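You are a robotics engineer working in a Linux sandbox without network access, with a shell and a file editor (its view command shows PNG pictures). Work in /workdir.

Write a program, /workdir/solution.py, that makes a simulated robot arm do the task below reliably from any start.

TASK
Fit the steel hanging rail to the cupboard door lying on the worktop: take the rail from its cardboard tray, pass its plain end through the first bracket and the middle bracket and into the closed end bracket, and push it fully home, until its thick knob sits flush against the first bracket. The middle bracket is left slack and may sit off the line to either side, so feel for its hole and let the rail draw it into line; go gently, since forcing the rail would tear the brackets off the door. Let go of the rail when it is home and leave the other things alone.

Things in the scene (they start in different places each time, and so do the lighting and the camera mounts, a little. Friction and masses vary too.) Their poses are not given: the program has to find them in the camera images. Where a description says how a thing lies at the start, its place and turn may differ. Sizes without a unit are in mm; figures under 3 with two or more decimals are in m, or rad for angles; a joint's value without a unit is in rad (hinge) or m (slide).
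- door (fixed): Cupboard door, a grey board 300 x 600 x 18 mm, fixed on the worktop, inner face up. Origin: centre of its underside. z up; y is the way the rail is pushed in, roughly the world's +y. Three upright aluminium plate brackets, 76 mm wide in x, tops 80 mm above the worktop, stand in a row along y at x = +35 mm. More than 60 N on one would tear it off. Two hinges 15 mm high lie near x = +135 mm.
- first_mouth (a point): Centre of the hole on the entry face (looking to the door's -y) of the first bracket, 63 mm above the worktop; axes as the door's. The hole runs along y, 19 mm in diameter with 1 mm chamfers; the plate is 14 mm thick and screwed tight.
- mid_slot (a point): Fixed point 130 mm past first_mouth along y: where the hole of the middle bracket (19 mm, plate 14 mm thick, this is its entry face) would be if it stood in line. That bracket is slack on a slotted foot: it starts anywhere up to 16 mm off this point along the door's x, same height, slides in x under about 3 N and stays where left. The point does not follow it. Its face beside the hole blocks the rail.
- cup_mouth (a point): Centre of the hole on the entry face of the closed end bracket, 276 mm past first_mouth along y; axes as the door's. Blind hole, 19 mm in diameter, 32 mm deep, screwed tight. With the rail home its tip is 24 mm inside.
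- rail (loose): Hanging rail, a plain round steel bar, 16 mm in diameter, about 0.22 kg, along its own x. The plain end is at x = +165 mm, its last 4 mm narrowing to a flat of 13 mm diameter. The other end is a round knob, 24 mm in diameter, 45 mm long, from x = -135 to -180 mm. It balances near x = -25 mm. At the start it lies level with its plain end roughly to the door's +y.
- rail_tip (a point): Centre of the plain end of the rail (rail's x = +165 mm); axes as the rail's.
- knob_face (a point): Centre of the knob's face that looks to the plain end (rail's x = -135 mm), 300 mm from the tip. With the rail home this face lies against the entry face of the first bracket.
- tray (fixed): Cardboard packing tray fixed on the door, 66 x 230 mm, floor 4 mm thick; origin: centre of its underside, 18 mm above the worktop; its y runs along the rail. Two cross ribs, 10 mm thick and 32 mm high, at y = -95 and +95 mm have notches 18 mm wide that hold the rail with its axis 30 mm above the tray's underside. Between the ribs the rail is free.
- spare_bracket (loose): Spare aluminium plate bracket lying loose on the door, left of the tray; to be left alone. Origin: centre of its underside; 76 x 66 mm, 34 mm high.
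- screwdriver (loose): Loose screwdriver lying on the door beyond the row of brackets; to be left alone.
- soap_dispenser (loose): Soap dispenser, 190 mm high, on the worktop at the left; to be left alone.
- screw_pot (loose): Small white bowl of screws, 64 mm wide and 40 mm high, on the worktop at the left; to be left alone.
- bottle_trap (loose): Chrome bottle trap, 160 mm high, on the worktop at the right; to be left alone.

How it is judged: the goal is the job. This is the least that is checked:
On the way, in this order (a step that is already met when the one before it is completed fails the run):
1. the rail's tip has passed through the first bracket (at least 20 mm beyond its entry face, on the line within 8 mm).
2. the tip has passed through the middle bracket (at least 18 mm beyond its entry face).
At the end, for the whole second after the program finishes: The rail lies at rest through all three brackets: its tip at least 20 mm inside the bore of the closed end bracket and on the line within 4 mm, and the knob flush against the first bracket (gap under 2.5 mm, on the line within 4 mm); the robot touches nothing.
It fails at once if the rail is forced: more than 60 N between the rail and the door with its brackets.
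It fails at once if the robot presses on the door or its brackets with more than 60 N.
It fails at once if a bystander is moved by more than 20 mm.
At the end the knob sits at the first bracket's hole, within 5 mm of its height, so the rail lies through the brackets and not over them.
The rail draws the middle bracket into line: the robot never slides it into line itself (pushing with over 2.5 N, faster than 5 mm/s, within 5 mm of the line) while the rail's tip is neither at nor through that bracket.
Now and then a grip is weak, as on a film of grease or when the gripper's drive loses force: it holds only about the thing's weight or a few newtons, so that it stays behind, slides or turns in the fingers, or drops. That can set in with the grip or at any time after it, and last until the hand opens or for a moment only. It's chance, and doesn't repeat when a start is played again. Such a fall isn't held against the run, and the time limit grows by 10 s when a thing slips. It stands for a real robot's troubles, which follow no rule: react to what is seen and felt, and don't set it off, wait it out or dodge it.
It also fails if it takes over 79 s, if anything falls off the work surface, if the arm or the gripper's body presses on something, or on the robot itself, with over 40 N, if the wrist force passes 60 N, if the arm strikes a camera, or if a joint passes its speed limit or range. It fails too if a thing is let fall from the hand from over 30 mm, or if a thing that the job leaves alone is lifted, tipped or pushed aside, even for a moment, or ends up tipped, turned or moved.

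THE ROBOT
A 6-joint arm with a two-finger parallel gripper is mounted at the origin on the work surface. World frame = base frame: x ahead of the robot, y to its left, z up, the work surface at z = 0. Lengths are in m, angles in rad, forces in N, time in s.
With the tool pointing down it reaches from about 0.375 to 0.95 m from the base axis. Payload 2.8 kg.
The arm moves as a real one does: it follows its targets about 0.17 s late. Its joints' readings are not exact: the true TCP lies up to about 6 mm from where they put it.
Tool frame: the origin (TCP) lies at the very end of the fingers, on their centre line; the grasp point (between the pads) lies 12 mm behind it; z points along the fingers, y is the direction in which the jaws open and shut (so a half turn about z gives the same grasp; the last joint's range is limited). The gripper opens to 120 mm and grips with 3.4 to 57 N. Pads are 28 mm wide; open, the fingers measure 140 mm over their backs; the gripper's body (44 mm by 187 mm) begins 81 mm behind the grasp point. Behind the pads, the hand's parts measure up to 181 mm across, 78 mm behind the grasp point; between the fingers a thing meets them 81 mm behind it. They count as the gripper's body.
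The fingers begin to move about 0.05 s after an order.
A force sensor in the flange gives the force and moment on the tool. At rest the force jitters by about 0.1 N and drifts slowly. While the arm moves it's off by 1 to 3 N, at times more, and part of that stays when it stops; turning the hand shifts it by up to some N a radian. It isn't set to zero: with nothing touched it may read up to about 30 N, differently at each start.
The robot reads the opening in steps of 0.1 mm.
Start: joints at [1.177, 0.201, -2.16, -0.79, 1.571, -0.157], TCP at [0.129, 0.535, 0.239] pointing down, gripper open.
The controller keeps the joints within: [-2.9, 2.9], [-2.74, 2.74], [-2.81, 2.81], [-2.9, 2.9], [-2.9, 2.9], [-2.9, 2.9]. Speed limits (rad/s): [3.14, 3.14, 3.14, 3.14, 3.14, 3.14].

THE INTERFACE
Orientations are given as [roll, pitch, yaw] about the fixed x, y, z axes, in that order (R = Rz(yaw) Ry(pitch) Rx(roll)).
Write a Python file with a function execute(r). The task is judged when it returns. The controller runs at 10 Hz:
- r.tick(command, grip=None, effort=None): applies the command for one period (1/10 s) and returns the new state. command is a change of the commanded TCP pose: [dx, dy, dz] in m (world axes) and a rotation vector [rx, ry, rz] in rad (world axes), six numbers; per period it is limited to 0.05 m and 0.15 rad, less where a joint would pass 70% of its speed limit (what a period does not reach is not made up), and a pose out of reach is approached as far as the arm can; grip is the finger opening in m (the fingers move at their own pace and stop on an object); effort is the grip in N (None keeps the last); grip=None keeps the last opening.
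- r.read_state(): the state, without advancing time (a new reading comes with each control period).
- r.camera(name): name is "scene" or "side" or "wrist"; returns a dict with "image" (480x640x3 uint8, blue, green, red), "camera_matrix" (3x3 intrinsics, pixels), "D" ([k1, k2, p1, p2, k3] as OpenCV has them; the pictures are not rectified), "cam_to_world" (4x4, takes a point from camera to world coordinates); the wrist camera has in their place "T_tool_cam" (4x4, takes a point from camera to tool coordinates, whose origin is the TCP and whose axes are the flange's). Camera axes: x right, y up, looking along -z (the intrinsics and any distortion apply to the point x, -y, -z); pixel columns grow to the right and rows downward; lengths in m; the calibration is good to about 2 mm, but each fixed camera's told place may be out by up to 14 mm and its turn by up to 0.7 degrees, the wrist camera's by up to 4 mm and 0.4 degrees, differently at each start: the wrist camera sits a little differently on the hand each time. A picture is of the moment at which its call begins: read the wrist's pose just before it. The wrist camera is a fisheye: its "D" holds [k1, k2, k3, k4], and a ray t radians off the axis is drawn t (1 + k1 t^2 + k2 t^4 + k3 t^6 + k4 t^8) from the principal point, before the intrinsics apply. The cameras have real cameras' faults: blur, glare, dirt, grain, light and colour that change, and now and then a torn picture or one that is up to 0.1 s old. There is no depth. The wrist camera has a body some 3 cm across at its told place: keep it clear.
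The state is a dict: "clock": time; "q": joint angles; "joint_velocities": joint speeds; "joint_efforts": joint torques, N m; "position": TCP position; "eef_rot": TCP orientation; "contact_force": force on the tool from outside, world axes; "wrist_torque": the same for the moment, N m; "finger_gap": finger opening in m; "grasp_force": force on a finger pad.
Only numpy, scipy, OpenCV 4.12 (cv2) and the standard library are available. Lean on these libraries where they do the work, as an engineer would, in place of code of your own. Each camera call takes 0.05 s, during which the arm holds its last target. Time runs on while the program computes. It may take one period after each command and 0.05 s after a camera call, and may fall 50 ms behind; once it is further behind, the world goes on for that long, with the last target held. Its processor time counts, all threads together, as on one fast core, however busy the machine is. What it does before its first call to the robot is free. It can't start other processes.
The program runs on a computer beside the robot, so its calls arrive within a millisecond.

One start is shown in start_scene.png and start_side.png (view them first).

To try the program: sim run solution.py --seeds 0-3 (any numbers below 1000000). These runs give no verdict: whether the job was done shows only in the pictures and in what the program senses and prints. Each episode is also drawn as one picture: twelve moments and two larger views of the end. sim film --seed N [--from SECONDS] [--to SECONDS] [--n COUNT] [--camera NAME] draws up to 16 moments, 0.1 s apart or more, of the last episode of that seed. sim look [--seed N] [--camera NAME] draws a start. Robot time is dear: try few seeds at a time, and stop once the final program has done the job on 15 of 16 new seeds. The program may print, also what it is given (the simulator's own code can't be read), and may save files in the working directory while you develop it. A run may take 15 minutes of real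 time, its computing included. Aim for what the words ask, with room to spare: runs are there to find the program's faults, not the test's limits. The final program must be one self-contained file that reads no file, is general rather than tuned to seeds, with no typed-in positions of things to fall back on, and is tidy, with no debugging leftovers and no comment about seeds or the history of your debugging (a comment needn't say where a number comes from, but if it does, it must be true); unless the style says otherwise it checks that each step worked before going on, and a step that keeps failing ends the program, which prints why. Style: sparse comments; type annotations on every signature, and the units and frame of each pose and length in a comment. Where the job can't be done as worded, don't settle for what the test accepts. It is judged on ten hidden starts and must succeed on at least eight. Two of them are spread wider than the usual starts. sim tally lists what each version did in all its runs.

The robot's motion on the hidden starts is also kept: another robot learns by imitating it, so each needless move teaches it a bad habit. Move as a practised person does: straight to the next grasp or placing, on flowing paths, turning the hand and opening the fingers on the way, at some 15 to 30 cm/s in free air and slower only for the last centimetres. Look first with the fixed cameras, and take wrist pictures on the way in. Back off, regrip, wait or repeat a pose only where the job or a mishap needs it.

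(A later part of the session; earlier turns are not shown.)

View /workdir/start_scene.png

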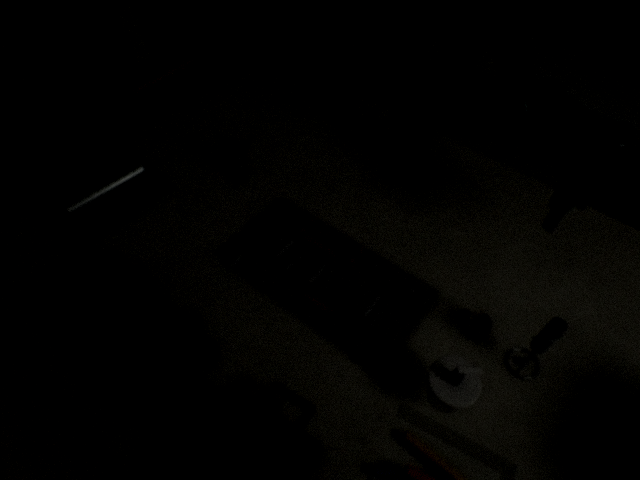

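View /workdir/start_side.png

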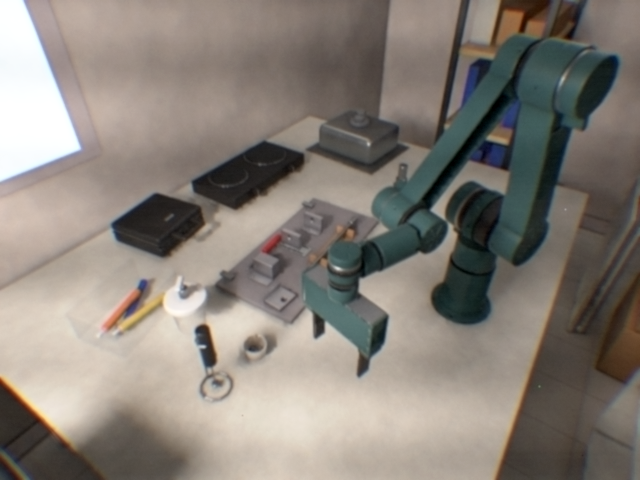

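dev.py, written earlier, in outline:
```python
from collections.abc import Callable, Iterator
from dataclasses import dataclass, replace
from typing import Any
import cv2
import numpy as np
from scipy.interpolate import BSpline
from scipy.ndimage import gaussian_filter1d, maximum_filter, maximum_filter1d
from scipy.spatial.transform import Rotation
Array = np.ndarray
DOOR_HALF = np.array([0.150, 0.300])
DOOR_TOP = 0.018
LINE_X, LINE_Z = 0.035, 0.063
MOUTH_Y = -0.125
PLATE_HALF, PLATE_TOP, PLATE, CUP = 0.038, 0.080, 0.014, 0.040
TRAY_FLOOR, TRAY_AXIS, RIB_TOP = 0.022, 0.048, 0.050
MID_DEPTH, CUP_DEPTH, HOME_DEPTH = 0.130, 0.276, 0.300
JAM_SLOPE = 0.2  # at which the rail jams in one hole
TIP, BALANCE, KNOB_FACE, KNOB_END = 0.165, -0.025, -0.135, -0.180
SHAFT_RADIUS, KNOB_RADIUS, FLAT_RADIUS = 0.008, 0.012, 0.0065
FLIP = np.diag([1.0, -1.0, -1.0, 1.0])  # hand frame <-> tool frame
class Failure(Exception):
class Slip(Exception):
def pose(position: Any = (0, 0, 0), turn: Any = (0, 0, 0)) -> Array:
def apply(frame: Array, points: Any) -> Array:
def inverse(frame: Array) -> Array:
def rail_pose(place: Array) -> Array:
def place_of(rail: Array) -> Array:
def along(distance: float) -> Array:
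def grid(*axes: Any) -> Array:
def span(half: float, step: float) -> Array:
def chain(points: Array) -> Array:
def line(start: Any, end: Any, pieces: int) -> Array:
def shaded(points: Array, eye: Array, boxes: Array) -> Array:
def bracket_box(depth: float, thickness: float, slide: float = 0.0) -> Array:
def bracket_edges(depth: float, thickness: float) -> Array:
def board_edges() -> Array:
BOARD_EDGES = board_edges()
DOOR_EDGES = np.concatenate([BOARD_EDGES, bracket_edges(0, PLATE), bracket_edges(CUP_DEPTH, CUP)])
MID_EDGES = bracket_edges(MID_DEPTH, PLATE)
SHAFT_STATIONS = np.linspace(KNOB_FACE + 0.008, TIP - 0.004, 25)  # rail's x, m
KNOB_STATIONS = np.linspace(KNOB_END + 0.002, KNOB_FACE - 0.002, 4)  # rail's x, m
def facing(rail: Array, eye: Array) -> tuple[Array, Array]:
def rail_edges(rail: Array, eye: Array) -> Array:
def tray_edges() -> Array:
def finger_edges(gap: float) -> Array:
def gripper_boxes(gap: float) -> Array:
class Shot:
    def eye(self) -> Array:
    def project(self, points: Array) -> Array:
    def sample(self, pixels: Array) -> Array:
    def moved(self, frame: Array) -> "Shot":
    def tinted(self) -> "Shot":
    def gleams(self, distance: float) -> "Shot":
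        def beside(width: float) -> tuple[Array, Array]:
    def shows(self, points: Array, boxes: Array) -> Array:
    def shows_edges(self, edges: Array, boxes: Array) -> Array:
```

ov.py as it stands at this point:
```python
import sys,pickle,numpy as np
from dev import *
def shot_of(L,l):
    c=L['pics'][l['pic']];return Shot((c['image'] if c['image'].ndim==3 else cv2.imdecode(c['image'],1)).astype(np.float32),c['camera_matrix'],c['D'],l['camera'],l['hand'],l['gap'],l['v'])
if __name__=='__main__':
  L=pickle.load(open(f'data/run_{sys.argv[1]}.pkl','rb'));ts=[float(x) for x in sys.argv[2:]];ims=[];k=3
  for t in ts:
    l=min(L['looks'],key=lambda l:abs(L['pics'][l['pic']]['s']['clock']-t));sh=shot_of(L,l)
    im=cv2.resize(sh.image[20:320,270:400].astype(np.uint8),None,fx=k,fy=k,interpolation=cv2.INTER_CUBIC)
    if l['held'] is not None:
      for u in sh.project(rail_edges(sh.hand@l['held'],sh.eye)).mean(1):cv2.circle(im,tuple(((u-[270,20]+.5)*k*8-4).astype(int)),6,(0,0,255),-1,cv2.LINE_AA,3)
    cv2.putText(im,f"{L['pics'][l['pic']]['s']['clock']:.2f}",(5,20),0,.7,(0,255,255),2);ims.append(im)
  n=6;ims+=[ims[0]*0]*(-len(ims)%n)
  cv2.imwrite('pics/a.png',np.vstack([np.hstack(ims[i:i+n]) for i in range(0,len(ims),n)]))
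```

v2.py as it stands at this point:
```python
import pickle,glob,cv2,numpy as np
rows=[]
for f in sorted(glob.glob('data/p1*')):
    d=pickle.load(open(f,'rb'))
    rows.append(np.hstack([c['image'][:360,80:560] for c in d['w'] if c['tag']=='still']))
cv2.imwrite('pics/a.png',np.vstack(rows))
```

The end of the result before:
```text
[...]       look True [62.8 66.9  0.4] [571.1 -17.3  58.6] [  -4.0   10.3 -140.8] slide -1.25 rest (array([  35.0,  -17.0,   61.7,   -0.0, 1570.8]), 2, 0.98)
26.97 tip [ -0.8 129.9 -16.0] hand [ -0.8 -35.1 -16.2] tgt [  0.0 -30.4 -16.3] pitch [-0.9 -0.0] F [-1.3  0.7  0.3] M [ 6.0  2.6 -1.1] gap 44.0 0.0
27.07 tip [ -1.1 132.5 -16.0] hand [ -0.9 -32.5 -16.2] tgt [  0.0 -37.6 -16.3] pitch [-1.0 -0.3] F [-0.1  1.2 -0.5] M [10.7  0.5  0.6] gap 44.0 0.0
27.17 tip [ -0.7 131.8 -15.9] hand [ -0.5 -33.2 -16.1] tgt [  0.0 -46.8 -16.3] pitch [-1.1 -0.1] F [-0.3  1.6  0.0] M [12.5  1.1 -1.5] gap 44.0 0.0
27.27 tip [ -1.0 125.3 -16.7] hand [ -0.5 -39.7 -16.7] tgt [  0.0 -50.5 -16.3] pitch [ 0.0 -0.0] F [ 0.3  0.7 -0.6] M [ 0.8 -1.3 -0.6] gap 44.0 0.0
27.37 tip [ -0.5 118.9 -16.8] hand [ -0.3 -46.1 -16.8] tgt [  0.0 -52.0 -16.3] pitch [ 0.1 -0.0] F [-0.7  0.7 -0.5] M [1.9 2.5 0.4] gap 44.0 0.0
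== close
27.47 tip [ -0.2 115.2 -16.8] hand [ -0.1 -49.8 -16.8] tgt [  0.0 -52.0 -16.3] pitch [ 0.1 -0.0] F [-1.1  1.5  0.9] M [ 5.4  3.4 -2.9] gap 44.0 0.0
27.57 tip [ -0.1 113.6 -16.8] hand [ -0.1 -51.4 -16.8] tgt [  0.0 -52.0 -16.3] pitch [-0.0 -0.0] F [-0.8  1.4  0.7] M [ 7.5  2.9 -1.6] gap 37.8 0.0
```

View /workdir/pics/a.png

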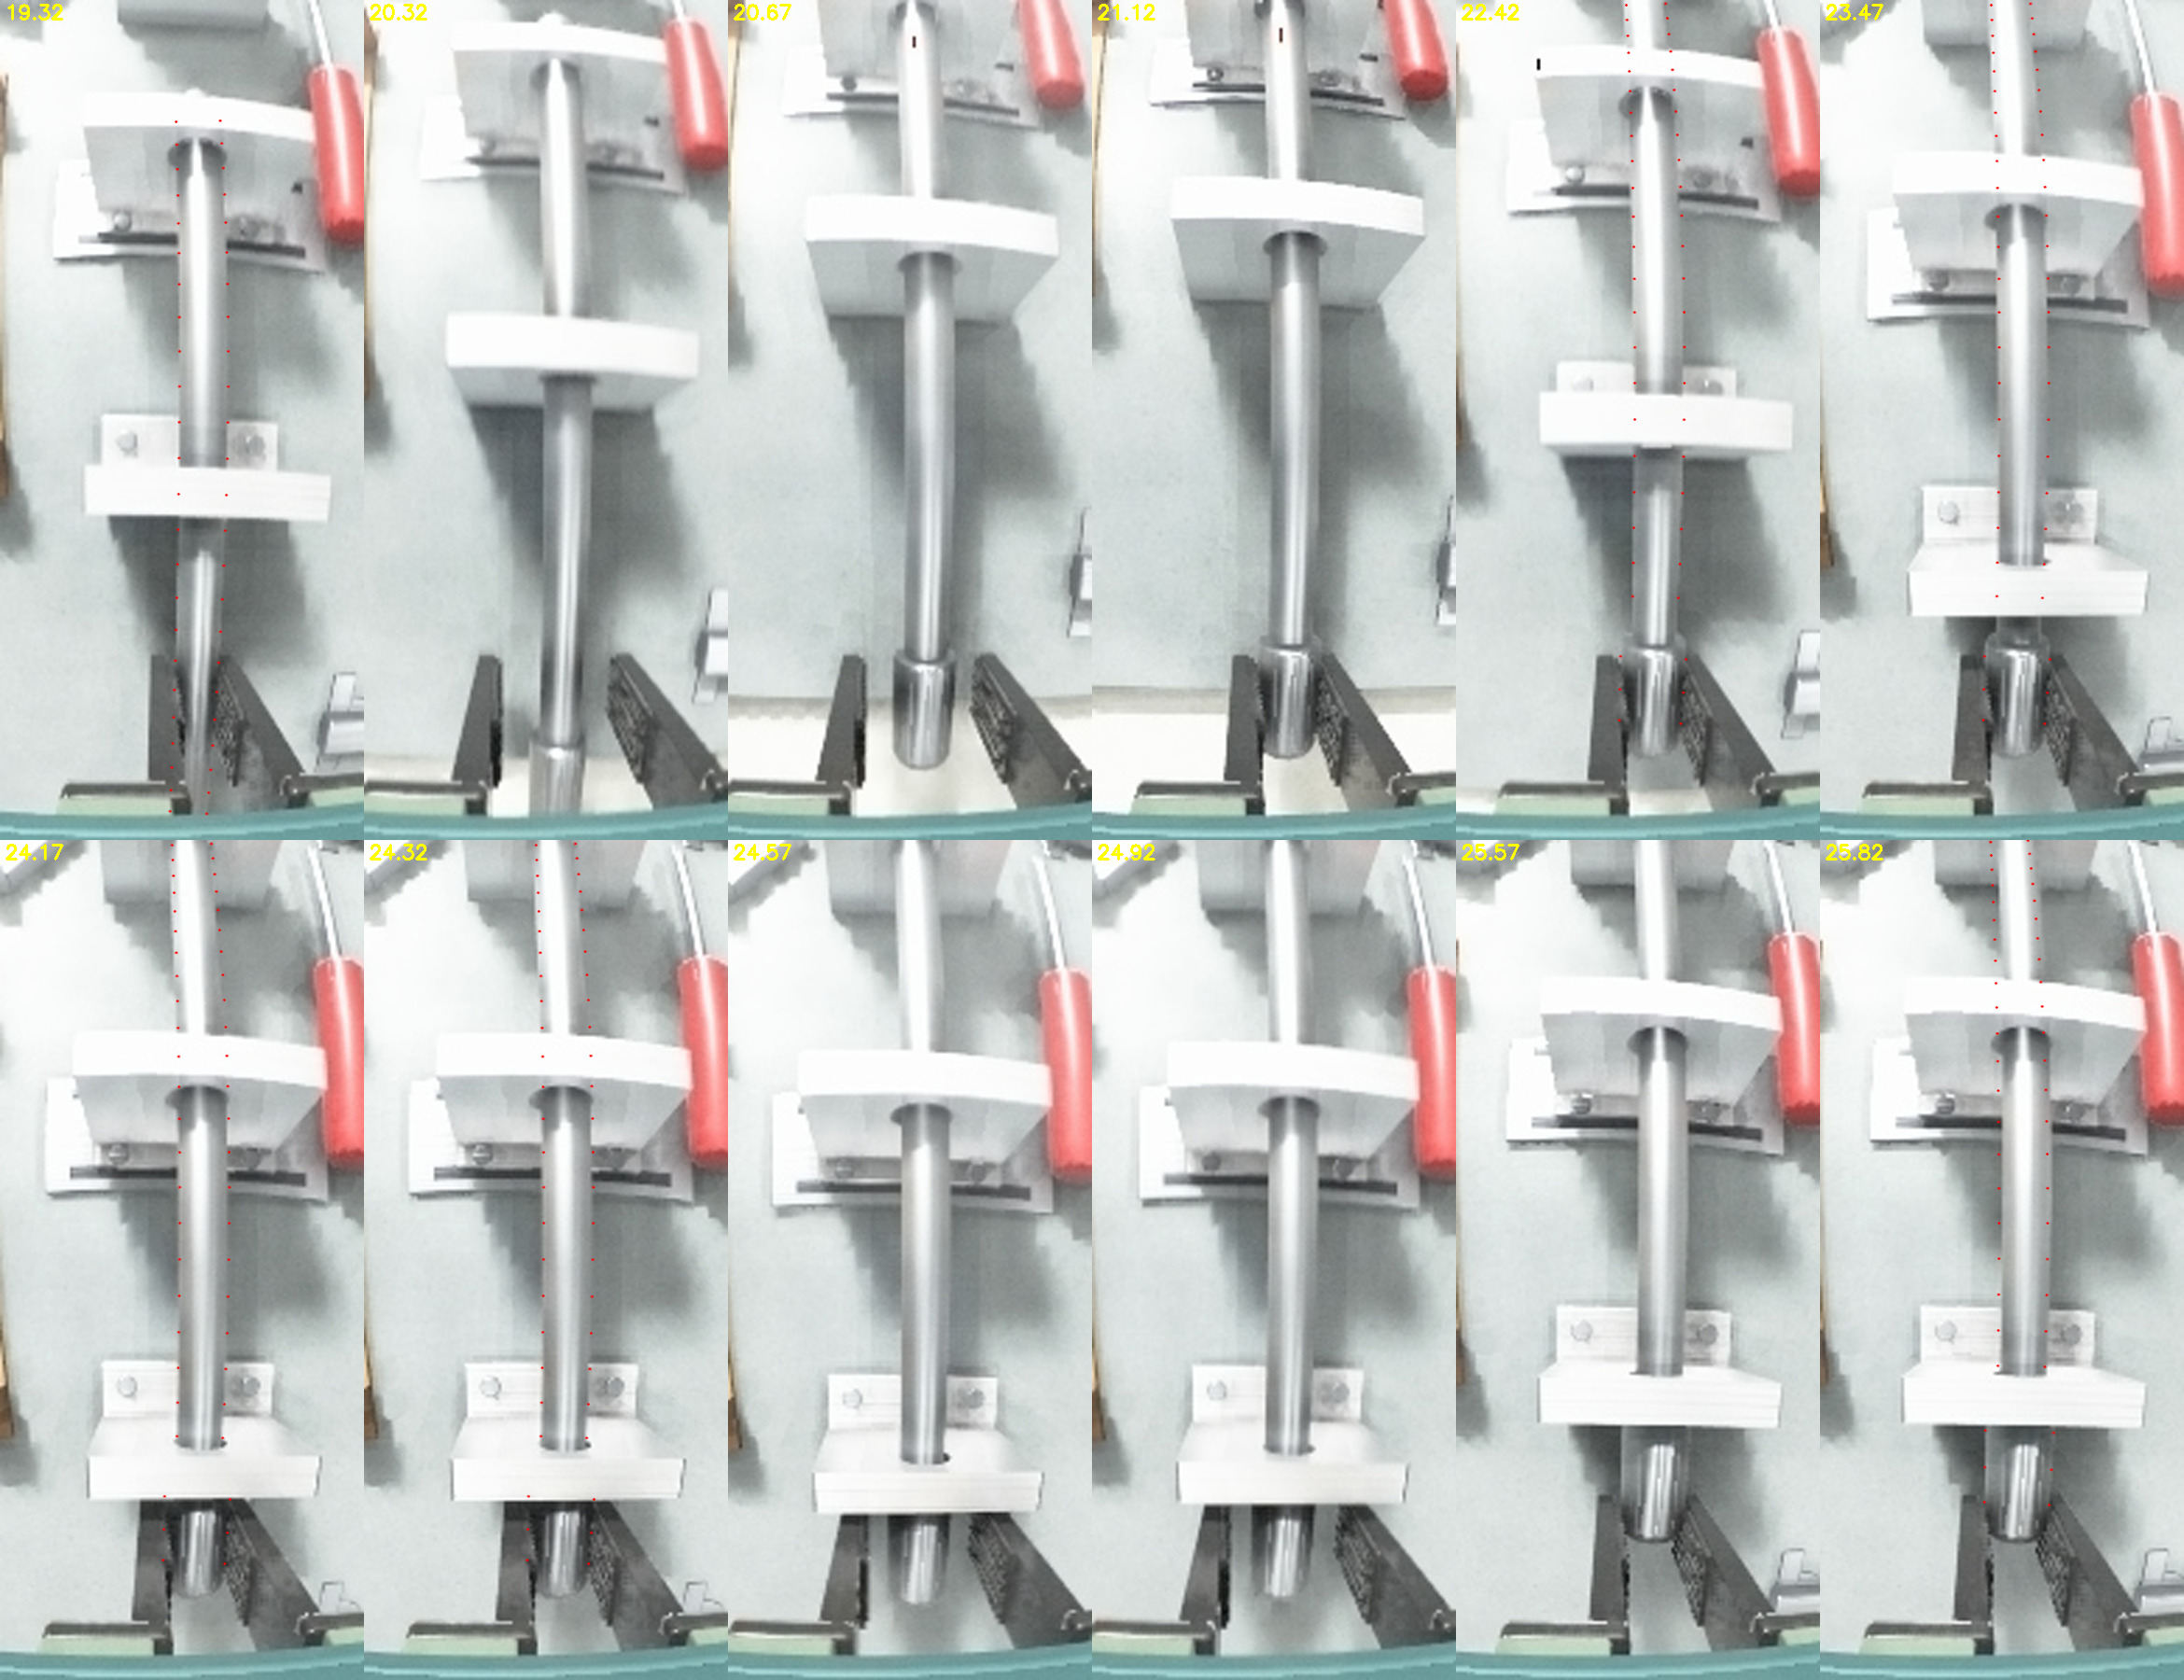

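```bash
cd /workdir; ls -la data | head -50; cat > ev.py <<'E'
import sys,pickle,glob,numpy as np
from dev import *
from ov import shot_of
for f in sorted(glob.glob('data/run_*.pkl')+glob.glob('data/nom_*.pkl')):
    L=pickle.load(open(f,'rb'));out=[]
    for l in L['looks']:
        if l['held'] is None or not l['ok']: continue
        sh=replace(shot_of(L,l),camera=l['local'][0],hand=l['local'][1])
        D=Door(np.eye(4));D.slide=l['slide']
        ev,g=lengthwise(sh,sh.hand@l['held'],D.boxes)
        z=np.abs(SHIFTS)<0.0045
        m=ev[z].max()-ev[~z].max();s=shift_seen(sh,sh.hand@l['held'],D.boxes)
        out.append(f"{'K' if l['held'][0,3]>.1 else 'b'}{depth_of(sh.hand@l['held'])*1e3:.0f}:{m:.1f}"+(f"!{s*1e3:.0f}" if s else ''))
    print(f,' '.join(out))
E
OMP_NUM_THREADS=1 python3 ev.py
```

```text
total 189492
drwxr-xr-x 2 agent agent     4096 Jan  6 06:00 .
drwxr-xr-x 4 agent agent     4096 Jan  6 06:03 ..
-rw-r--r-- 1 agent agent  6087762 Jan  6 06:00 drop_10447.pkl
-rw-r--r-- 1 agent agent  6961622 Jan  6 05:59 drop_10526.pkl
-rw-r--r-- 1 agent agent  8974840 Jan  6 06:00 drop_10562.pkl
-rw-r--r-- 1 agent agent  6901201 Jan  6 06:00 drop_10589.pkl
-rw-r--r-- 1 agent agent  6351313 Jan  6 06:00 drop_10628.pkl
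-rw-r--r-- 1 agent agent  6063336 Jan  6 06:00 drop_10679.pkl
-rw-r--r-- 1 agent agent  8298772 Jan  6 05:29 p0_1799213386.696.pkl
-rw-r--r-- 1 agent agent  8298772 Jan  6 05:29 p0_1799213387.623.pkl
-rw-r--r-- 1 agent agent 12965247 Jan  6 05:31 p1_0.557_0.114.pkl
-rw-r--r-- 1 agent agent 12965247 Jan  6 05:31 p1_0.562_0.177.pkl
-rw-r--r-- 1 agent agent 12965247 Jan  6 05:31 p1_0.570_0.161.pkl
-rw-r--r-- 1 agent agent 12965247 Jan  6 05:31 p1_0.653_0.006.pkl
-rw-r--r-- 1 agent agent  7753765 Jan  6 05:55 run_10447.pkl
-rw-r--r-- 1 agent agent 14380871 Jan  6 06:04 run_10526.pkl
-rw-r--r-- 1 agent agent 11189879 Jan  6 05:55 run_10562.pkl
-rw-r--r-- 1 agent agent 11007826 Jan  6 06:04 run_10589.pkl
-rw-r--r-- 1 agent agent 13251238 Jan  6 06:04 run_10628.pkl
-rw-r--r-- 1 agent agent  7849921 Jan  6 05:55 run_10679.pkl
-rw-r--r-- 1 agent agent  9601176 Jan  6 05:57 run_10694.pkl
-rw-r--r-- 1 agent agent  9149472 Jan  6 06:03 run_10712.pkl
data/run_10447.pkl b277:-0.1 b261:-0.4 b192:1.1 b117:0.5 b-13:1.2 b-42:1.0 b-31:0.9 b-18:0.4 b-7:-0.4 b3:-0.5 b16:-0.4 b47:1.1 b79:0.3 b112:-0.1 b131:-0.5 b140:-0.5 b160:0.1 K165:1.2 K184:1.5 K209:1.5 K242:0.9 K270:0.9 K281:0.9 K290:0.3 K298:0.5 K303:0.6
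data/run_10526.pkl b294:1.0 b286:0.7 b243:0.8 b167:-7.5!-120 b211:0.2 b211:-0.1 b208:-0.1 b187:-0.2 b132:0.4 b69:0.5 b4:0.6 b-40:-0.8!7 b-48:-0.5 b-52:1.1 b-32:0.4 b-18:-0.1 b-7:-0.2 b3:-0.1 b16:-0.0 b46:0.3 b80:0.2 b113:-0.1 b131:-0.2 b140:0.0 b160:0.4 K167:-0.0 K181:0.6 K203:1.7 K235:1.3 K266:1.2 K278:0.4 K287:-0.1 K295:-0.6 K302:-0.8!-35 K302:-0.8!-26 K302:0.8 K302:0.6 K301:0.6 K302:0.9
data/run_10562.pkl b241:0.3 b220:0.4 b159:1.1 b86:0.2 b17:1.2 b-28:1.1 b-43:0.8 b-31:0.7 b-18:0.2 b-7:-0.2 b3:0.0 b15:0.0 b47:1.2 b80:0.3 b113:-0.2 b131:0.0 b140:0.0 b160:0.5 K164:0.9 K184:1.6 K211:1.2 K243:1.5 K270:1.2 K281:1.1 K290:0.2 K298:0.4 K301:0.2
data/run_10589.pkl b198:1.3 b188:1.2 b139:1.1 b72:0.2 b7:1.0 b-34:1.2 b-39:-0.4 b-25:-2.2!-33 b-17:-3.2 b-43:0.4 b-46:-0.1 b-43:0.6 b-30:0.2 b-17:0.3 b-6:0.0 b4:0.0 b16:0.0 b47:-0.2 b79:-0.4 b113:0.2 b131:0.0 b140:0.0 b160:-0.2 K168:1.3 K182:1.6 K202:1.9 K234:1.9 K265:1.6 K277:1.6 K287:0.8 K296:1.0 K301:1.0
data/run_10628.pkl b257:0.4 b247:-0.2 b196:1.1 b127:1.1 b53:-0.3 b60:0.1 b60:-0.2 b59:0.1 b55:-0.0 b16:0.1 b-30:0.3 b-49:-0.1 b-51:0.5 b-32:0.0 b-18:0.1 b-7:-0.1 b-4:-0.2 b-9:0.2 b-14:-0.0 b-12:-0.2 b-4:-0.0 b-10:0.4 b-13:0.8 b-12:0.4 b1:-0.2 b12:-0.6 b39:-0.4 b71:-0.7 b104:-0.5 b127:0.0 b128:0.0 b123:0.0 b119:0.0 b124:0.0 b126:0.0 b121:0.0 b118:0.0 b119:0.0 b127:0.0 b122:0.0 b116:-0.0 b117:0.0 b126:0.0 b136:0.0 b151:0.0 K168:1.0 K185:1.6 K204:1.3 K235:1.9 K266:1.8 K279:1.7 K287:0.9 K296:0.8 K301:0.9
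data/run_10679.pkl b234:0.7 b212:1.0 b151:1.1 b80:0.7 b14:1.2 b-28:1.1 b-43:0.8 b-31:0.7 b-19:0.0 b-7:-0.1 b3:-0.2 b15:-0.4 b47:0.6 b80:0.4 b113:0.5 b131:-0.6 b140:-0.6 b160:0.5 K165:0.9 K184:1.9 K210:2.7 K243:1.7 K271:1.0 K281:1.3 K290:0.9 K296:0.5
data/run_10694.pkl b239:0.4 b238:0.2 b214:0.1 b152:0.9 b81:0.8 b-33:1.1 b-39:0.3 b-24:0.4 b-12:-0.1 b-1:-0.5 b10:-0.5 b37:0.7 b68:-0.5 b85:-0.7 b87:0.6 b87:0.4 b103:0.7 b127:-0.4 b136:-0.5 b152:-0.5 K163:1.3 K183:2.2 K207:2.0 K240:1.6 K270:1.4 K281:0.9 K290:0.8 K298:0.8 K302:0.8
data/run_10712.pkl b264:0.6 b254:-0.0 b261:0.2 b249:1.0 b197:0.9 b128:1.1 b56:1.3 b-11:0.8 b-40:1.3 b-32:0.5 b-17:0.4 b-7:-0.9 b3:-0.3 b16:-0.6 b47:0.1 b78:-0.5 b111:-0.1 b130:-0.4 b140:-0.4 b159:0.4 K165:1.9 K178:2.0 K197:2.3 K227:1.7 K261:1.5 K277:0.5 K286:1.0 K295:0.8 K301:0.8
```

```bash
cd /workdir; cat > ev2.py <<'E'
import sys,pickle,glob,numpy as np
from dev import *
from ov import shot_of
# build labelled set: (shot, true rail, boxes, kind)
S=[]
for f in sorted(glob.glob('data/run_*.pkl')):
    L=pickle.load(open(f,'rb'));mk=L['marks']
    for l in L['looks']:
        if not l['ok']: continue
        sh=replace(shot_of(L,l),camera=l['local'][0],hand=l['local'][1])
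        D=Door(np.eye(4));D.slide=l['slide']
        last=[m for k,m in mk if k<=l['tick']]
        nxt=[(k,m) for k,m in mk if k>l['tick']]
        t=L['pics'][l['pic']]['s']['clock']
        if l['held'] is not None:
            if nxt and nxt[0][1]=='recover' and l['held'][0,3]<.1: continue
            if '10628' in f and l['held'][0,3]<.1: continue
            S.append((sh,sh.hand@l['held'],D.boxes,'K' if l['held'][0,3]>.1 else 'b',f[9:14],t))
        elif l['rest'] is not None and 'push' in last:
            S.append((sh,hanging(0.3015,0),D.boxes,'H',f[9:14],t))
        elif l['rest'] is not None and last and last[-1]=='open':
            fin=[q for q in L['looks'] if q['tick']>l['tick'] and q['held'] is not None][0]
            r=l['rest'][0];pre=[q for q in L['looks'] if q['tick']<fin['tick'] and q['rest'] is not None][-1]
            S.append((sh,pre['rest'][0],D.boxes,'R',f[9:14],t))
S=[(replace(s[0],image=s[0].image.astype(np.uint8)),)+s[1:] for s in S]
pickle.dump(S,open('data/axial.pk','wb'));print(len(S),{k:sum(s[3]==k for s in S) for k in 'bKRH'})
E
OMP_NUM_THREADS=1 python3 ev2.py
cat > ev3.py <<'E'
import sys,pickle,numpy as np
from dev import *
S=pickle.load(open('data/axial.pk','rb'))
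def gl(shot,distance,bars):
    grey = cv2.GaussianBlur(cv2.cvtColor(shot.image, cv2.COLOR_BGR2GRAY), (3, 3), 0.6)
    def beside(width):
        shift = max(2, round(width / distance * shot.matrix[0, 0]))
        return np.roll(grey, shift, 1), np.roll(grey, -shift, 1)
    near, rim = np.maximum(*beside(0.0045)), np.maximum(*beside(0.007))
    return replace(shot,image=np.clip((grey - np.minimum(near, rim)) / (3 + 0.09 * grey), 0, 1))
def parts(shot, rail, boxes):
    x = np.arange(KNOB_END + SHIFTS[0] - 0.004, TIP + SHIFTS[-1] + 0.0045, 0.001)
    axis = x[:, None] * (1, 0, 0)
    up, across = facing(rail, shot.eye)
    eye = apply(inverse(rail), shot.eye)
    wide = boxes + np.array([[-0.002,-0.003,0],[0.002,0.003,0.003]])
    boxes = boxes + BORE_GLEAM
    def at(values, station): return np.interp(station + SHIFTS, x, values)
    shown = shot.shows(apply(rail, axis + 0.007 * up), boxes)
    spots = apply(rail, axis[:, None] + 0.007 * up + span(0.006, 0.001)[:, None] * across)
    P={}
    for name,g in (('bar',shot.gleams(1.1 * eye @ up)),('hi',gl(shot,1.1*eye@up,0))):
        gleam=g.sample(shot.project(spots)).max(1)
        P[name],P['seen'] = (at(np.cumsum(v), TIP - 0.002) - at(np.cumsum(v), KNOB_END) for v in (gleam * shown, shown))
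    for n,(station, radius, near) in enumerate(((KNOB_END, KNOB_RADIUS, x < eye[0]), (KNOB_FACE, KNOB_RADIUS, x == x),(TIP, FLAT_RADIUS, x > eye[0]))):
        rim = axis + np.where(near, 0.95, -0.95)[:, None] * radius * up
        colour = shot.sample(shot.project(apply(rail, rim[:, None] + span(0.5, 0.25)[:, None] * radius * across)))
        slope = np.sqrt((np.gradient(colour, axis=0) ** 2).mean(2)).mean(1)
        ratio = slope / (2 + 0.03 * colour.mean((1, 2)))
        strength = ratio / (1 + ratio) * slope / (maximum_filter1d(slope, 9) + 1e-6)
        P[f'e{n}']=at(strength,station)
        P[f'v{n}']=at(shot.shows(apply(rail, rim), boxes)*1.,station)
        P[f'w{n}']=at((shot.shows(apply(rail, rim), boxes)&shot.shows(apply(rail, rim+(.003,0,0)), boxes)&shot.shows(apply(rail, rim-(.003,0,0)), boxes))*1.,station)
    # texture across the rail
    offs=span(0.018,0.001)
    col=shot.sample(shot.project(apply(rail,axis[:,None]+offs[:,None]*across)))
    sl=np.sqrt((np.gradient(col,axis=1)**2).mean(2));ra=(sl/(2+0.03*col.mean(2)))**2;st=ra/(1+ra)
    vis=shot.shows(apply(rail,axis),boxes)
    core=st[:,np.abs(offs)<0.0075].mean(1)
    P['core']=at(np.cumsum(core*vis),TIP-.002)-at(np.cumsum(core*vis),KNOB_END)
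    P['cseen']=at(np.cumsum(vis),TIP-.002)-at(np.cumsum(vis),KNOB_END)
    return P
if __name__=='__main__':
    PP=[parts(replace(s[0],image=s[0].image.astype(np.float32)),s[1],s[2]) for s in S]
    pickle.dump((PP,[s[3:]+(depth_of(s[1]),) for s in S]),open('data/parts.pk','wb'))
E
OMP_NUM_THREADS=1 python3 ev3.py
cat > ev4.py <<'E'
import pickle,numpy as np
from dev import SHIFTS
PP,M=pickle.load(open('data/parts.pk','rb'))
z=np.abs(SHIFTS)<0.0045
def ev(P,g='bar',gw=.15,g0=.6,neu=.27,v='v',cw=0,c0=.4,ew=(1.5,1.5,1.5)):
    e=gw*(P[g]-g0*P['seen'])+cw*(P['core']-c0*P['cseen'])
    for n in range(3): e=e+ew[n]*P[f'{v}{n}']*(P[f'e{n}']-neu)
    return e
def rep(**k):
    o=[]
    for kind in 'bKRH':
        m=np.array([(lambda e:e[z].max()-e[~z&((SHIFTS<0)|(kind!='H'))].max())(ev(P,**k)) for P,q in zip(PP,M) if q[0]==kind])
        far=np.array([(lambda e:e[z].max()-e[(np.abs(SHIFTS)>.0145)&((SHIFTS<0)|(kind!='H'))].max())(ev(P,**k)) for P,q in zip(PP,M) if q[0]==kind])
        o.append(f"{kind} {m.min():.1f} {np.percentile(m,15):.1f} {np.median(m):.1f} far {far.min():.1f} {np.median(far):.1f}")
    print(k,' | '.join(o))
if __name__=='__main__':
  rep();rep(g='hi');rep(v='w');rep(neu=.45);rep(g='hi',v='w',neu=.45);rep(g='hi',v='w',neu=.45,g0=.5);rep(g='hi',v='w',neu=.45,g0=.7);rep(v='w',neu=.45)
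  for c0 in (.2,.35,.5):
    rep(g='hi',v='w',neu=.45,cw=.15,c0=c0);rep(g='hi',v='w',neu=.45,cw=.25,c0=c0,gw=0)
E
OMP_NUM_THREADS=1 python3 ev4.py
```

```text
253 {'b': 124, 'K': 76, 'R': 26, 'H': 27}
{} b -0.9 -0.4 0.2 far -0.9 0.6 | K -0.8 0.5 1.0 far -0.8 1.4 | R 0.3 0.5 0.9 far 0.4 1.0 | H -7.1 -6.3 0.1 far -7.1 0.1
{'g': 'hi'} b -0.8 -0.4 0.2 far -0.8 0.6 | K -0.8 0.5 1.0 far -0.8 1.4 | R -0.4 0.5 0.9 far -0.4 1.0 | H -7.0 -6.3 0.1 far -7.0 0.2
{'v': 'w'} b -0.9 -0.1 0.3 far -0.9 0.7 | K -0.8 0.6 1.1 far -0.8 1.3 | R 0.3 0.5 0.9 far 0.5 0.9 | H -7.1 -6.3 0.0 far -7.1 0.0
{'neu': 0.45} b -0.8 -0.2 0.2 far -0.7 0.5 | K -0.8 0.5 1.0 far -0.8 1.2 | R -0.1 0.3 0.7 far -0.1 0.7 | H -6.8 -6.3 0.1 far -6.8 0.2
{'g': 'hi', 'v': 'w', 'neu': 0.45} b -0.8 -0.0 0.3 far -0.7 0.5 | K -0.9 0.3 0.9 far -0.9 1.2 | R -0.1 0.2 0.6 far -0.1 0.7 | H -6.8 -6.3 0.1 far -6.8 0.2
{'g': 'hi', 'v': 'w', 'neu': 0.45, 'g0': 0.5} b -1.1 -0.1 0.2 far -1.1 0.3 | K -1.2 0.1 0.8 far -1.2 1.1 | R -0.0 0.2 0.6 far -0.0 0.7 | H -8.5 -7.9 -0.3 far -8.5 -0.3
{'g': 'hi', 'v': 'w', 'neu': 0.45, 'g0': 0.7} b -0.7 0.0 0.4 far -0.2 0.7 | K -0.6 0.5 1.0 far -0.6 1.3 | R -0.1 0.1 0.6 far -0.1 0.6 | H -5.1 -4.7 0.4 far -5.1 0.5
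{'v': 'w', 'neu': 0.45} b -0.8 -0.0 0.3 far -0.7 0.5 | K -0.9 0.3 0.9 far -0.9 1.2 | R -0.1 0.2 0.6 far -0.1 0.7 | H -6.8 -6.3 0.1 far -6.8 0.1
{'g': 'hi', 'v': 'w', 'neu': 0.45, 'cw': 0.15, 'c0': 0.2} b -1.7 -0.2 0.0 far -1.7 0.3 | K -1.2 0.0 0.8 far -1.2 1.1 | R -0.1 0.2 0.6 far -0.1 0.6 | H -14.6 -10.8 -0.4 far -14.6 -0.3
{'g': 'hi', 'v': 'w', 'neu': 0.45, 'cw': 0.25, 'c0': 0.2, 'gw': 0} b -3.8 -0.9 -0.2 far -3.8 -0.1 | K -0.6 -0.3 0.4 far -0.5 0.4 | R -0.9 -0.4 0.2 far -0.9 0.3 | H -13.3 -11.1 -0.4 far -13.3 -0.3
{'g': 'hi', 'v': 'w', 'neu': 0.45, 'cw': 0.15, 'c0': 0.35} b -1.0 -0.1 0.0 far -1.0 0.5 | K -0.8 0.3 1.0 far -0.8 1.6 | R -0.2 0.2 0.6 far -0.2 0.7 | H -12.0 -8.3 0.0 far -12.0 0.2
{'g': 'hi', 'v': 'w', 'neu': 0.45, 'cw': 0.25, 'c0': 0.35, 'gw': 0} b -1.0 -0.3 0.0 far -1.0 0.1 | K -0.2 0.2 0.8 far 0.0 1.1 | R -0.6 -0.0 0.4 far -0.1 0.4 | H -9.0 -6.8 -0.0 far -9.0 0.5
{'g': 'hi', 'v': 'w', 'neu': 0.45, 'cw': 0.15, 'c0': 0.5} b -0.8 -0.0 0.2 far -0.4 0.7 | K -0.4 0.5 1.2 far -0.4 1.7 | R -0.4 0.2 0.6 far -0.4 0.7 | H -9.4 -5.9 0.4 far -9.4 0.6
{'g': 'hi', 'v': 'w', 'neu': 0.45, 'cw': 0.25, 'c0': 0.5, 'gw': 0} b -0.9 -0.1 0.1 far -0.9 0.5 | K -0.9 0.1 0.7 far -0.9 0.9 | R -0.8 -0.0 0.5 far -0.3 0.5 | H -4.7 -2.8 0.4 far -4.7 1.0
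```

```bash
cd /workdir; cat > ev5.py <<'E'
import sys,pickle,numpy as np
from dev import *
from ev4 import PP,M,ev,z
S=pickle.load(open('data/axial.pk','rb'));ims=[]
for s,P,q in zip(S,PP,M):
    if q[0]=='H' or (q[0]=='K' and q[3]>.29):
        sh,rail=s[0],s[1];up,ac=facing(rail,sh.eye)
        x=np.arange(-.125,-.235,-.0004);o=np.arange(-.022,.022,.0004)
        im=sh.sample(sh.project(apply(rail,x[:,None,None]*(1,0,0)+o[None,:,None]*ac)))
        im=np.clip(im*(200/np.percentile(im,95)),0,255).astype(np.uint8)
        e=ev(P);im=np.pad(im,((30,0),(0,4),(0,0)))
        cv2.line(im,(0,30+137),(12,30+137),(0,0,255),2)
        cv2.putText(im,f"{q[0]}{q[1]} {q[2]:.0f}",(0,12),0,.4,(0,255,255));cv2.putText(im,f"{e[z].max()-e.max():.1f} {SHIFTS[e.argmax()]*1e3:.0f}",(0,26),0,.4,(0,255,255));ims.append(im)
n=16;ims+=[ims[0]*0]*(-len(ims)%n)
cv2.imwrite('pics/a.png',np.vstack([np.hstack(ims[i:i+n]) for i in range(0,len(ims),n)]))
E
OMP_NUM_THREADS=1 python3 ev5.py
```

View /workdir/pics/a.png

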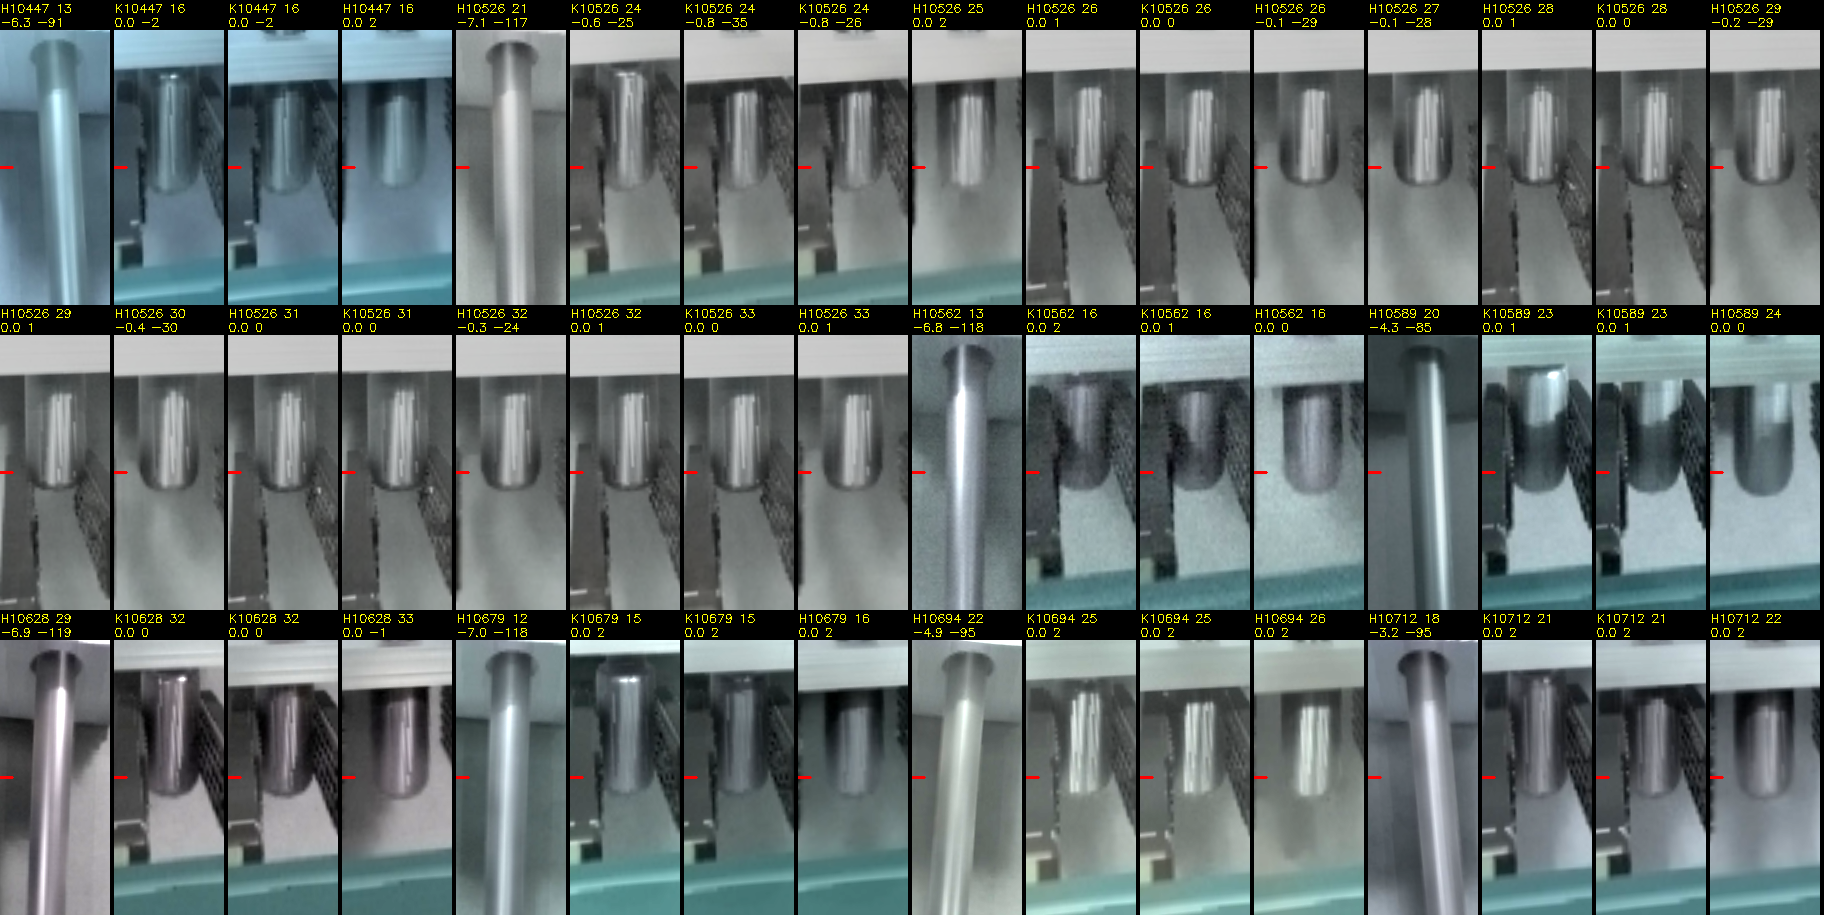

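```bash
cd /workdir; python3 - <<'E'
s=open('ev2.py').read()
s=s.replace("elif l['rest'] is not None and 'push' in last:","elif l['rest'] is not None and last[-1:]==['push'] and last.count('push')==1: continue\n        elif l['rest'] is not None and 'push' in last:")
open('ev2.py','w').write(s)
s=open('ev3.py').read()
s=s.replace("    P={}\n","""    P={}
    px=shot.project(apply(rail,axis));res=np.clip(np.linalg.norm(np.gradient(px,axis=0),axis=1),0,1.5)
    for name,g in (('rbar',shot.gleams(1.1 * eye @ up)),('rhi',gl(shot,1.1*eye@up,0))):
        gleam=g.sample(shot.project(spots)).max(1)
        P[name],P['rseen'] = (at(np.cumsum(v*res), TIP - 0.002) - at(np.cumsum(v*res), KNOB_END) for v in (gleam * shown, shown))
""")
s=s.replace("        P[f'v{n}']=","        P[f'r{n}']=at(res,station)\n        P[f'v{n}']=")
s=s.replace("    return P\n","""    P['rcore']=at(np.cumsum(core*vis*res),TIP-.002)-at(np.cumsum(core*vis*res),KNOB_END)
    P['rcseen']=at(np.cumsum(vis*res),TIP-.002)-at(np.cumsum(vis*res),KNOB_END)
    # curved knob end
    a=span(0.9,0.15)
    sg=np.where(x<eye[0],1,-1)[:,None,None]
    rim=axis[:,None]+0.95*KNOB_RADIUS*(sg*np.cos(a)[:,None]*up+np.sin(a)[:,None]*across)
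    colour=shot.sample(shot.project(apply(rail,rim)))
    slope = np.sqrt((np.gradient(colour, axis=0) ** 2).mean(2))
    ratio = slope / (2 + 0.03 * colour.mean(2))
    strength = ratio / (1 + ratio) * slope / (maximum_filter1d(slope, 9,axis=0) + 1e-6)
    P['u']=at(maximum_filter1d(strength,3,axis=0).mean(1),KNOB_END)
    return P
""")
open('ev3.py','w').write(s)
s=open('ev4.py').read()
s=s.replace("ew=(1.5,1.5,1.5)):","ew=(1.5,1.5,1.5),r='',rp=0,u=0):").replace("P[g]-g0*P['seen']","P[r+g]-g0*P[r+'seen']").replace("P['core']-c0*P['cseen']","P[r+'core']-c0*P[r+'cseen']").replace("e=e+ew[n]*","e=e+ew[n]*P[f'r{n}']**rp*").replace("    return e\n","    return e+u*P[v+'0']*P['r0']**rp*(P['u']-neu)\n")
s=s[:s.index("if __name")]+"""if __name__=='__main__':
  rep();rep(r='r');rep(r='r',v='w');rep(r='r',v='w',g='hi');rep(r='r',v='w',rp=.5);rep(r='r',v='w',rp=1);rep(r='r',v='w',rp=.5,ew=(0,1.5,1.5),u=2.5);rep(r='r',v='w',rp=.5,ew=(2.5,1.5,1.5))
  for cw,c0,gw in ((.15,.35,.1),(.15,.45,.1),(.25,.4,.05)):
    for g in ('hi','bar'): rep(r='r',v='w',rp=.5,cw=cw,c0=c0,gw=gw,g=g,neu=.35)
"""
open('ev4.py','w').write(s)
E
export OMP_NUM_THREADS=1; python3 ev2.py; python3 ev3.py; python3 ev4.py
```

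```text
245 {'b': 124, 'K': 76, 'R': 26, 'H': 19}
{} b -0.9 -0.4 0.2 far -0.9 0.6 | K -0.8 0.5 1.0 far -0.8 1.4 | R 0.3 0.5 0.9 far 0.4 1.0 | H -0.4 -0.2 0.4 far -0.4 0.5
{'r': 'r'} b -0.8 -0.4 0.2 far -0.8 0.5 | K -0.5 0.4 0.9 far -0.5 1.1 | R 0.0 0.4 0.8 far 0.4 0.9 | H -0.2 0.1 0.4 far -0.2 0.5
{'r': 'r', 'v': 'w'} b -0.8 -0.1 0.3 far -0.8 0.6 | K -0.5 0.5 0.9 far -0.5 1.1 | R 0.0 0.4 0.8 far 0.4 0.8 | H -0.2 0.0 0.4 far -0.2 0.5
{'r': 'r', 'v': 'w', 'g': 'hi'} b -0.8 -0.1 0.3 far -0.8 0.6 | K -0.5 0.5 0.9 far -0.5 1.1 | R -0.4 0.4 0.8 far -0.4 0.8 | H -0.2 0.0 0.4 far -0.2 0.6
{'r': 'r', 'v': 'w', 'rp': 0.5} b -0.5 -0.1 0.3 far -0.5 0.6 | K -0.5 0.5 0.8 far -0.5 1.0 | R 0.0 0.4 0.7 far 0.3 0.8 | H -0.2 -0.0 0.3 far -0.2 0.5
{'r': 'r', 'v': 'w', 'rp': 1} b -0.5 -0.0 0.3 far -0.4 0.5 | K -0.6 0.4 0.8 far -0.6 1.0 | R 0.1 0.3 0.6 far 0.2 0.7 | H -0.3 -0.1 0.3 far -0.3 0.4
{'r': 'r', 'v': 'w', 'rp': 0.5, 'ew': (0, 1.5, 1.5), 'u': 2.5} b -0.5 -0.1 0.3 far -0.5 0.6 | K -0.2 0.8 1.3 far -0.2 1.6 | R 0.0 0.4 0.7 far 0.3 0.8 | H 0.3 0.4 0.7 far 0.3 0.8
{'r': 'r', 'v': 'w', 'rp': 0.5, 'ew': (2.5, 1.5, 1.5)} b -0.5 -0.1 0.3 far -0.5 0.6 | K -0.3 0.7 1.2 far -0.3 1.3 | R 0.0 0.4 0.7 far 0.3 0.8 | H 0.3 0.5 0.6 far 0.3 0.8
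{'r': 'r', 'v': 'w', 'rp': 0.5, 'cw': 0.15, 'c0': 0.35, 'gw': 0.1, 'g': 'hi', 'neu': 0.35} b -0.7 -0.1 0.1 far -0.6 0.3 | K -0.3 0.4 0.8 far -0.2 1.1 | R -0.4 0.2 0.5 far -0.4 0.6 | H 0.0 0.1 0.3 far 0.1 0.6
{'r': 'r', 'v': 'w', 'rp': 0.5, 'cw': 0.15, 'c0': 0.35, 'gw': 0.1, 'g': 'bar', 'neu': 0.35} b -0.7 -0.1 0.1 far -0.6 0.3 | K -0.3 0.4 0.8 far -0.2 1.1 | R -0.1 0.3 0.5 far 0.1 0.6 | H 0.0 0.1 0.3 far 0.1 0.5
{'r': 'r', 'v': 'w', 'rp': 0.5, 'cw': 0.15, 'c0': 0.45, 'gw': 0.1, 'g': 'hi', 'neu': 0.35} b -0.5 -0.0 0.2 far -0.4 0.4 | K -0.2 0.5 1.0 far -0.0 1.2 | R -0.6 0.2 0.6 far -0.6 0.6 | H 0.2 0.3 0.4 far 0.4 0.7
{'r': 'r', 'v': 'w', 'rp': 0.5, 'cw': 0.15, 'c0': 0.45, 'gw': 0.1, 'g': 'bar', 'neu': 0.35} b -0.5 -0.0 0.2 far -0.4 0.4 | K -0.2 0.5 1.0 far -0.0 1.2 | R -0.2 0.3 0.6 far 0.1 0.6 | H 0.2 0.3 0.4 far 0.4 0.7
{'r': 'r', 'v': 'w', 'rp': 0.5, 'cw': 0.25, 'c0': 0.4, 'gw': 0.05, 'g': 'hi', 'neu': 0.35} b -0.7 -0.1 0.1 far -0.6 0.3 | K -0.1 0.4 0.9 far 0.1 1.2 | R -0.8 0.2 0.5 far -0.8 0.5 | H 0.0 0.1 0.2 far 0.4 0.6
{'r': 'r', 'v': 'w', 'rp': 0.5, 'cw': 0.25, 'c0': 0.4, 'gw': 0.05, 'g': 'bar', 'neu': 0.35} b -0.7 -0.1 0.1 far -0.6 0.3 | K -0.1 0.4 0.9 far 0.1 1.2 | R -0.4 0.2 0.5 far -0.1 0.5 | H 0.0 0.1 0.2 far 0.3 0.6
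```

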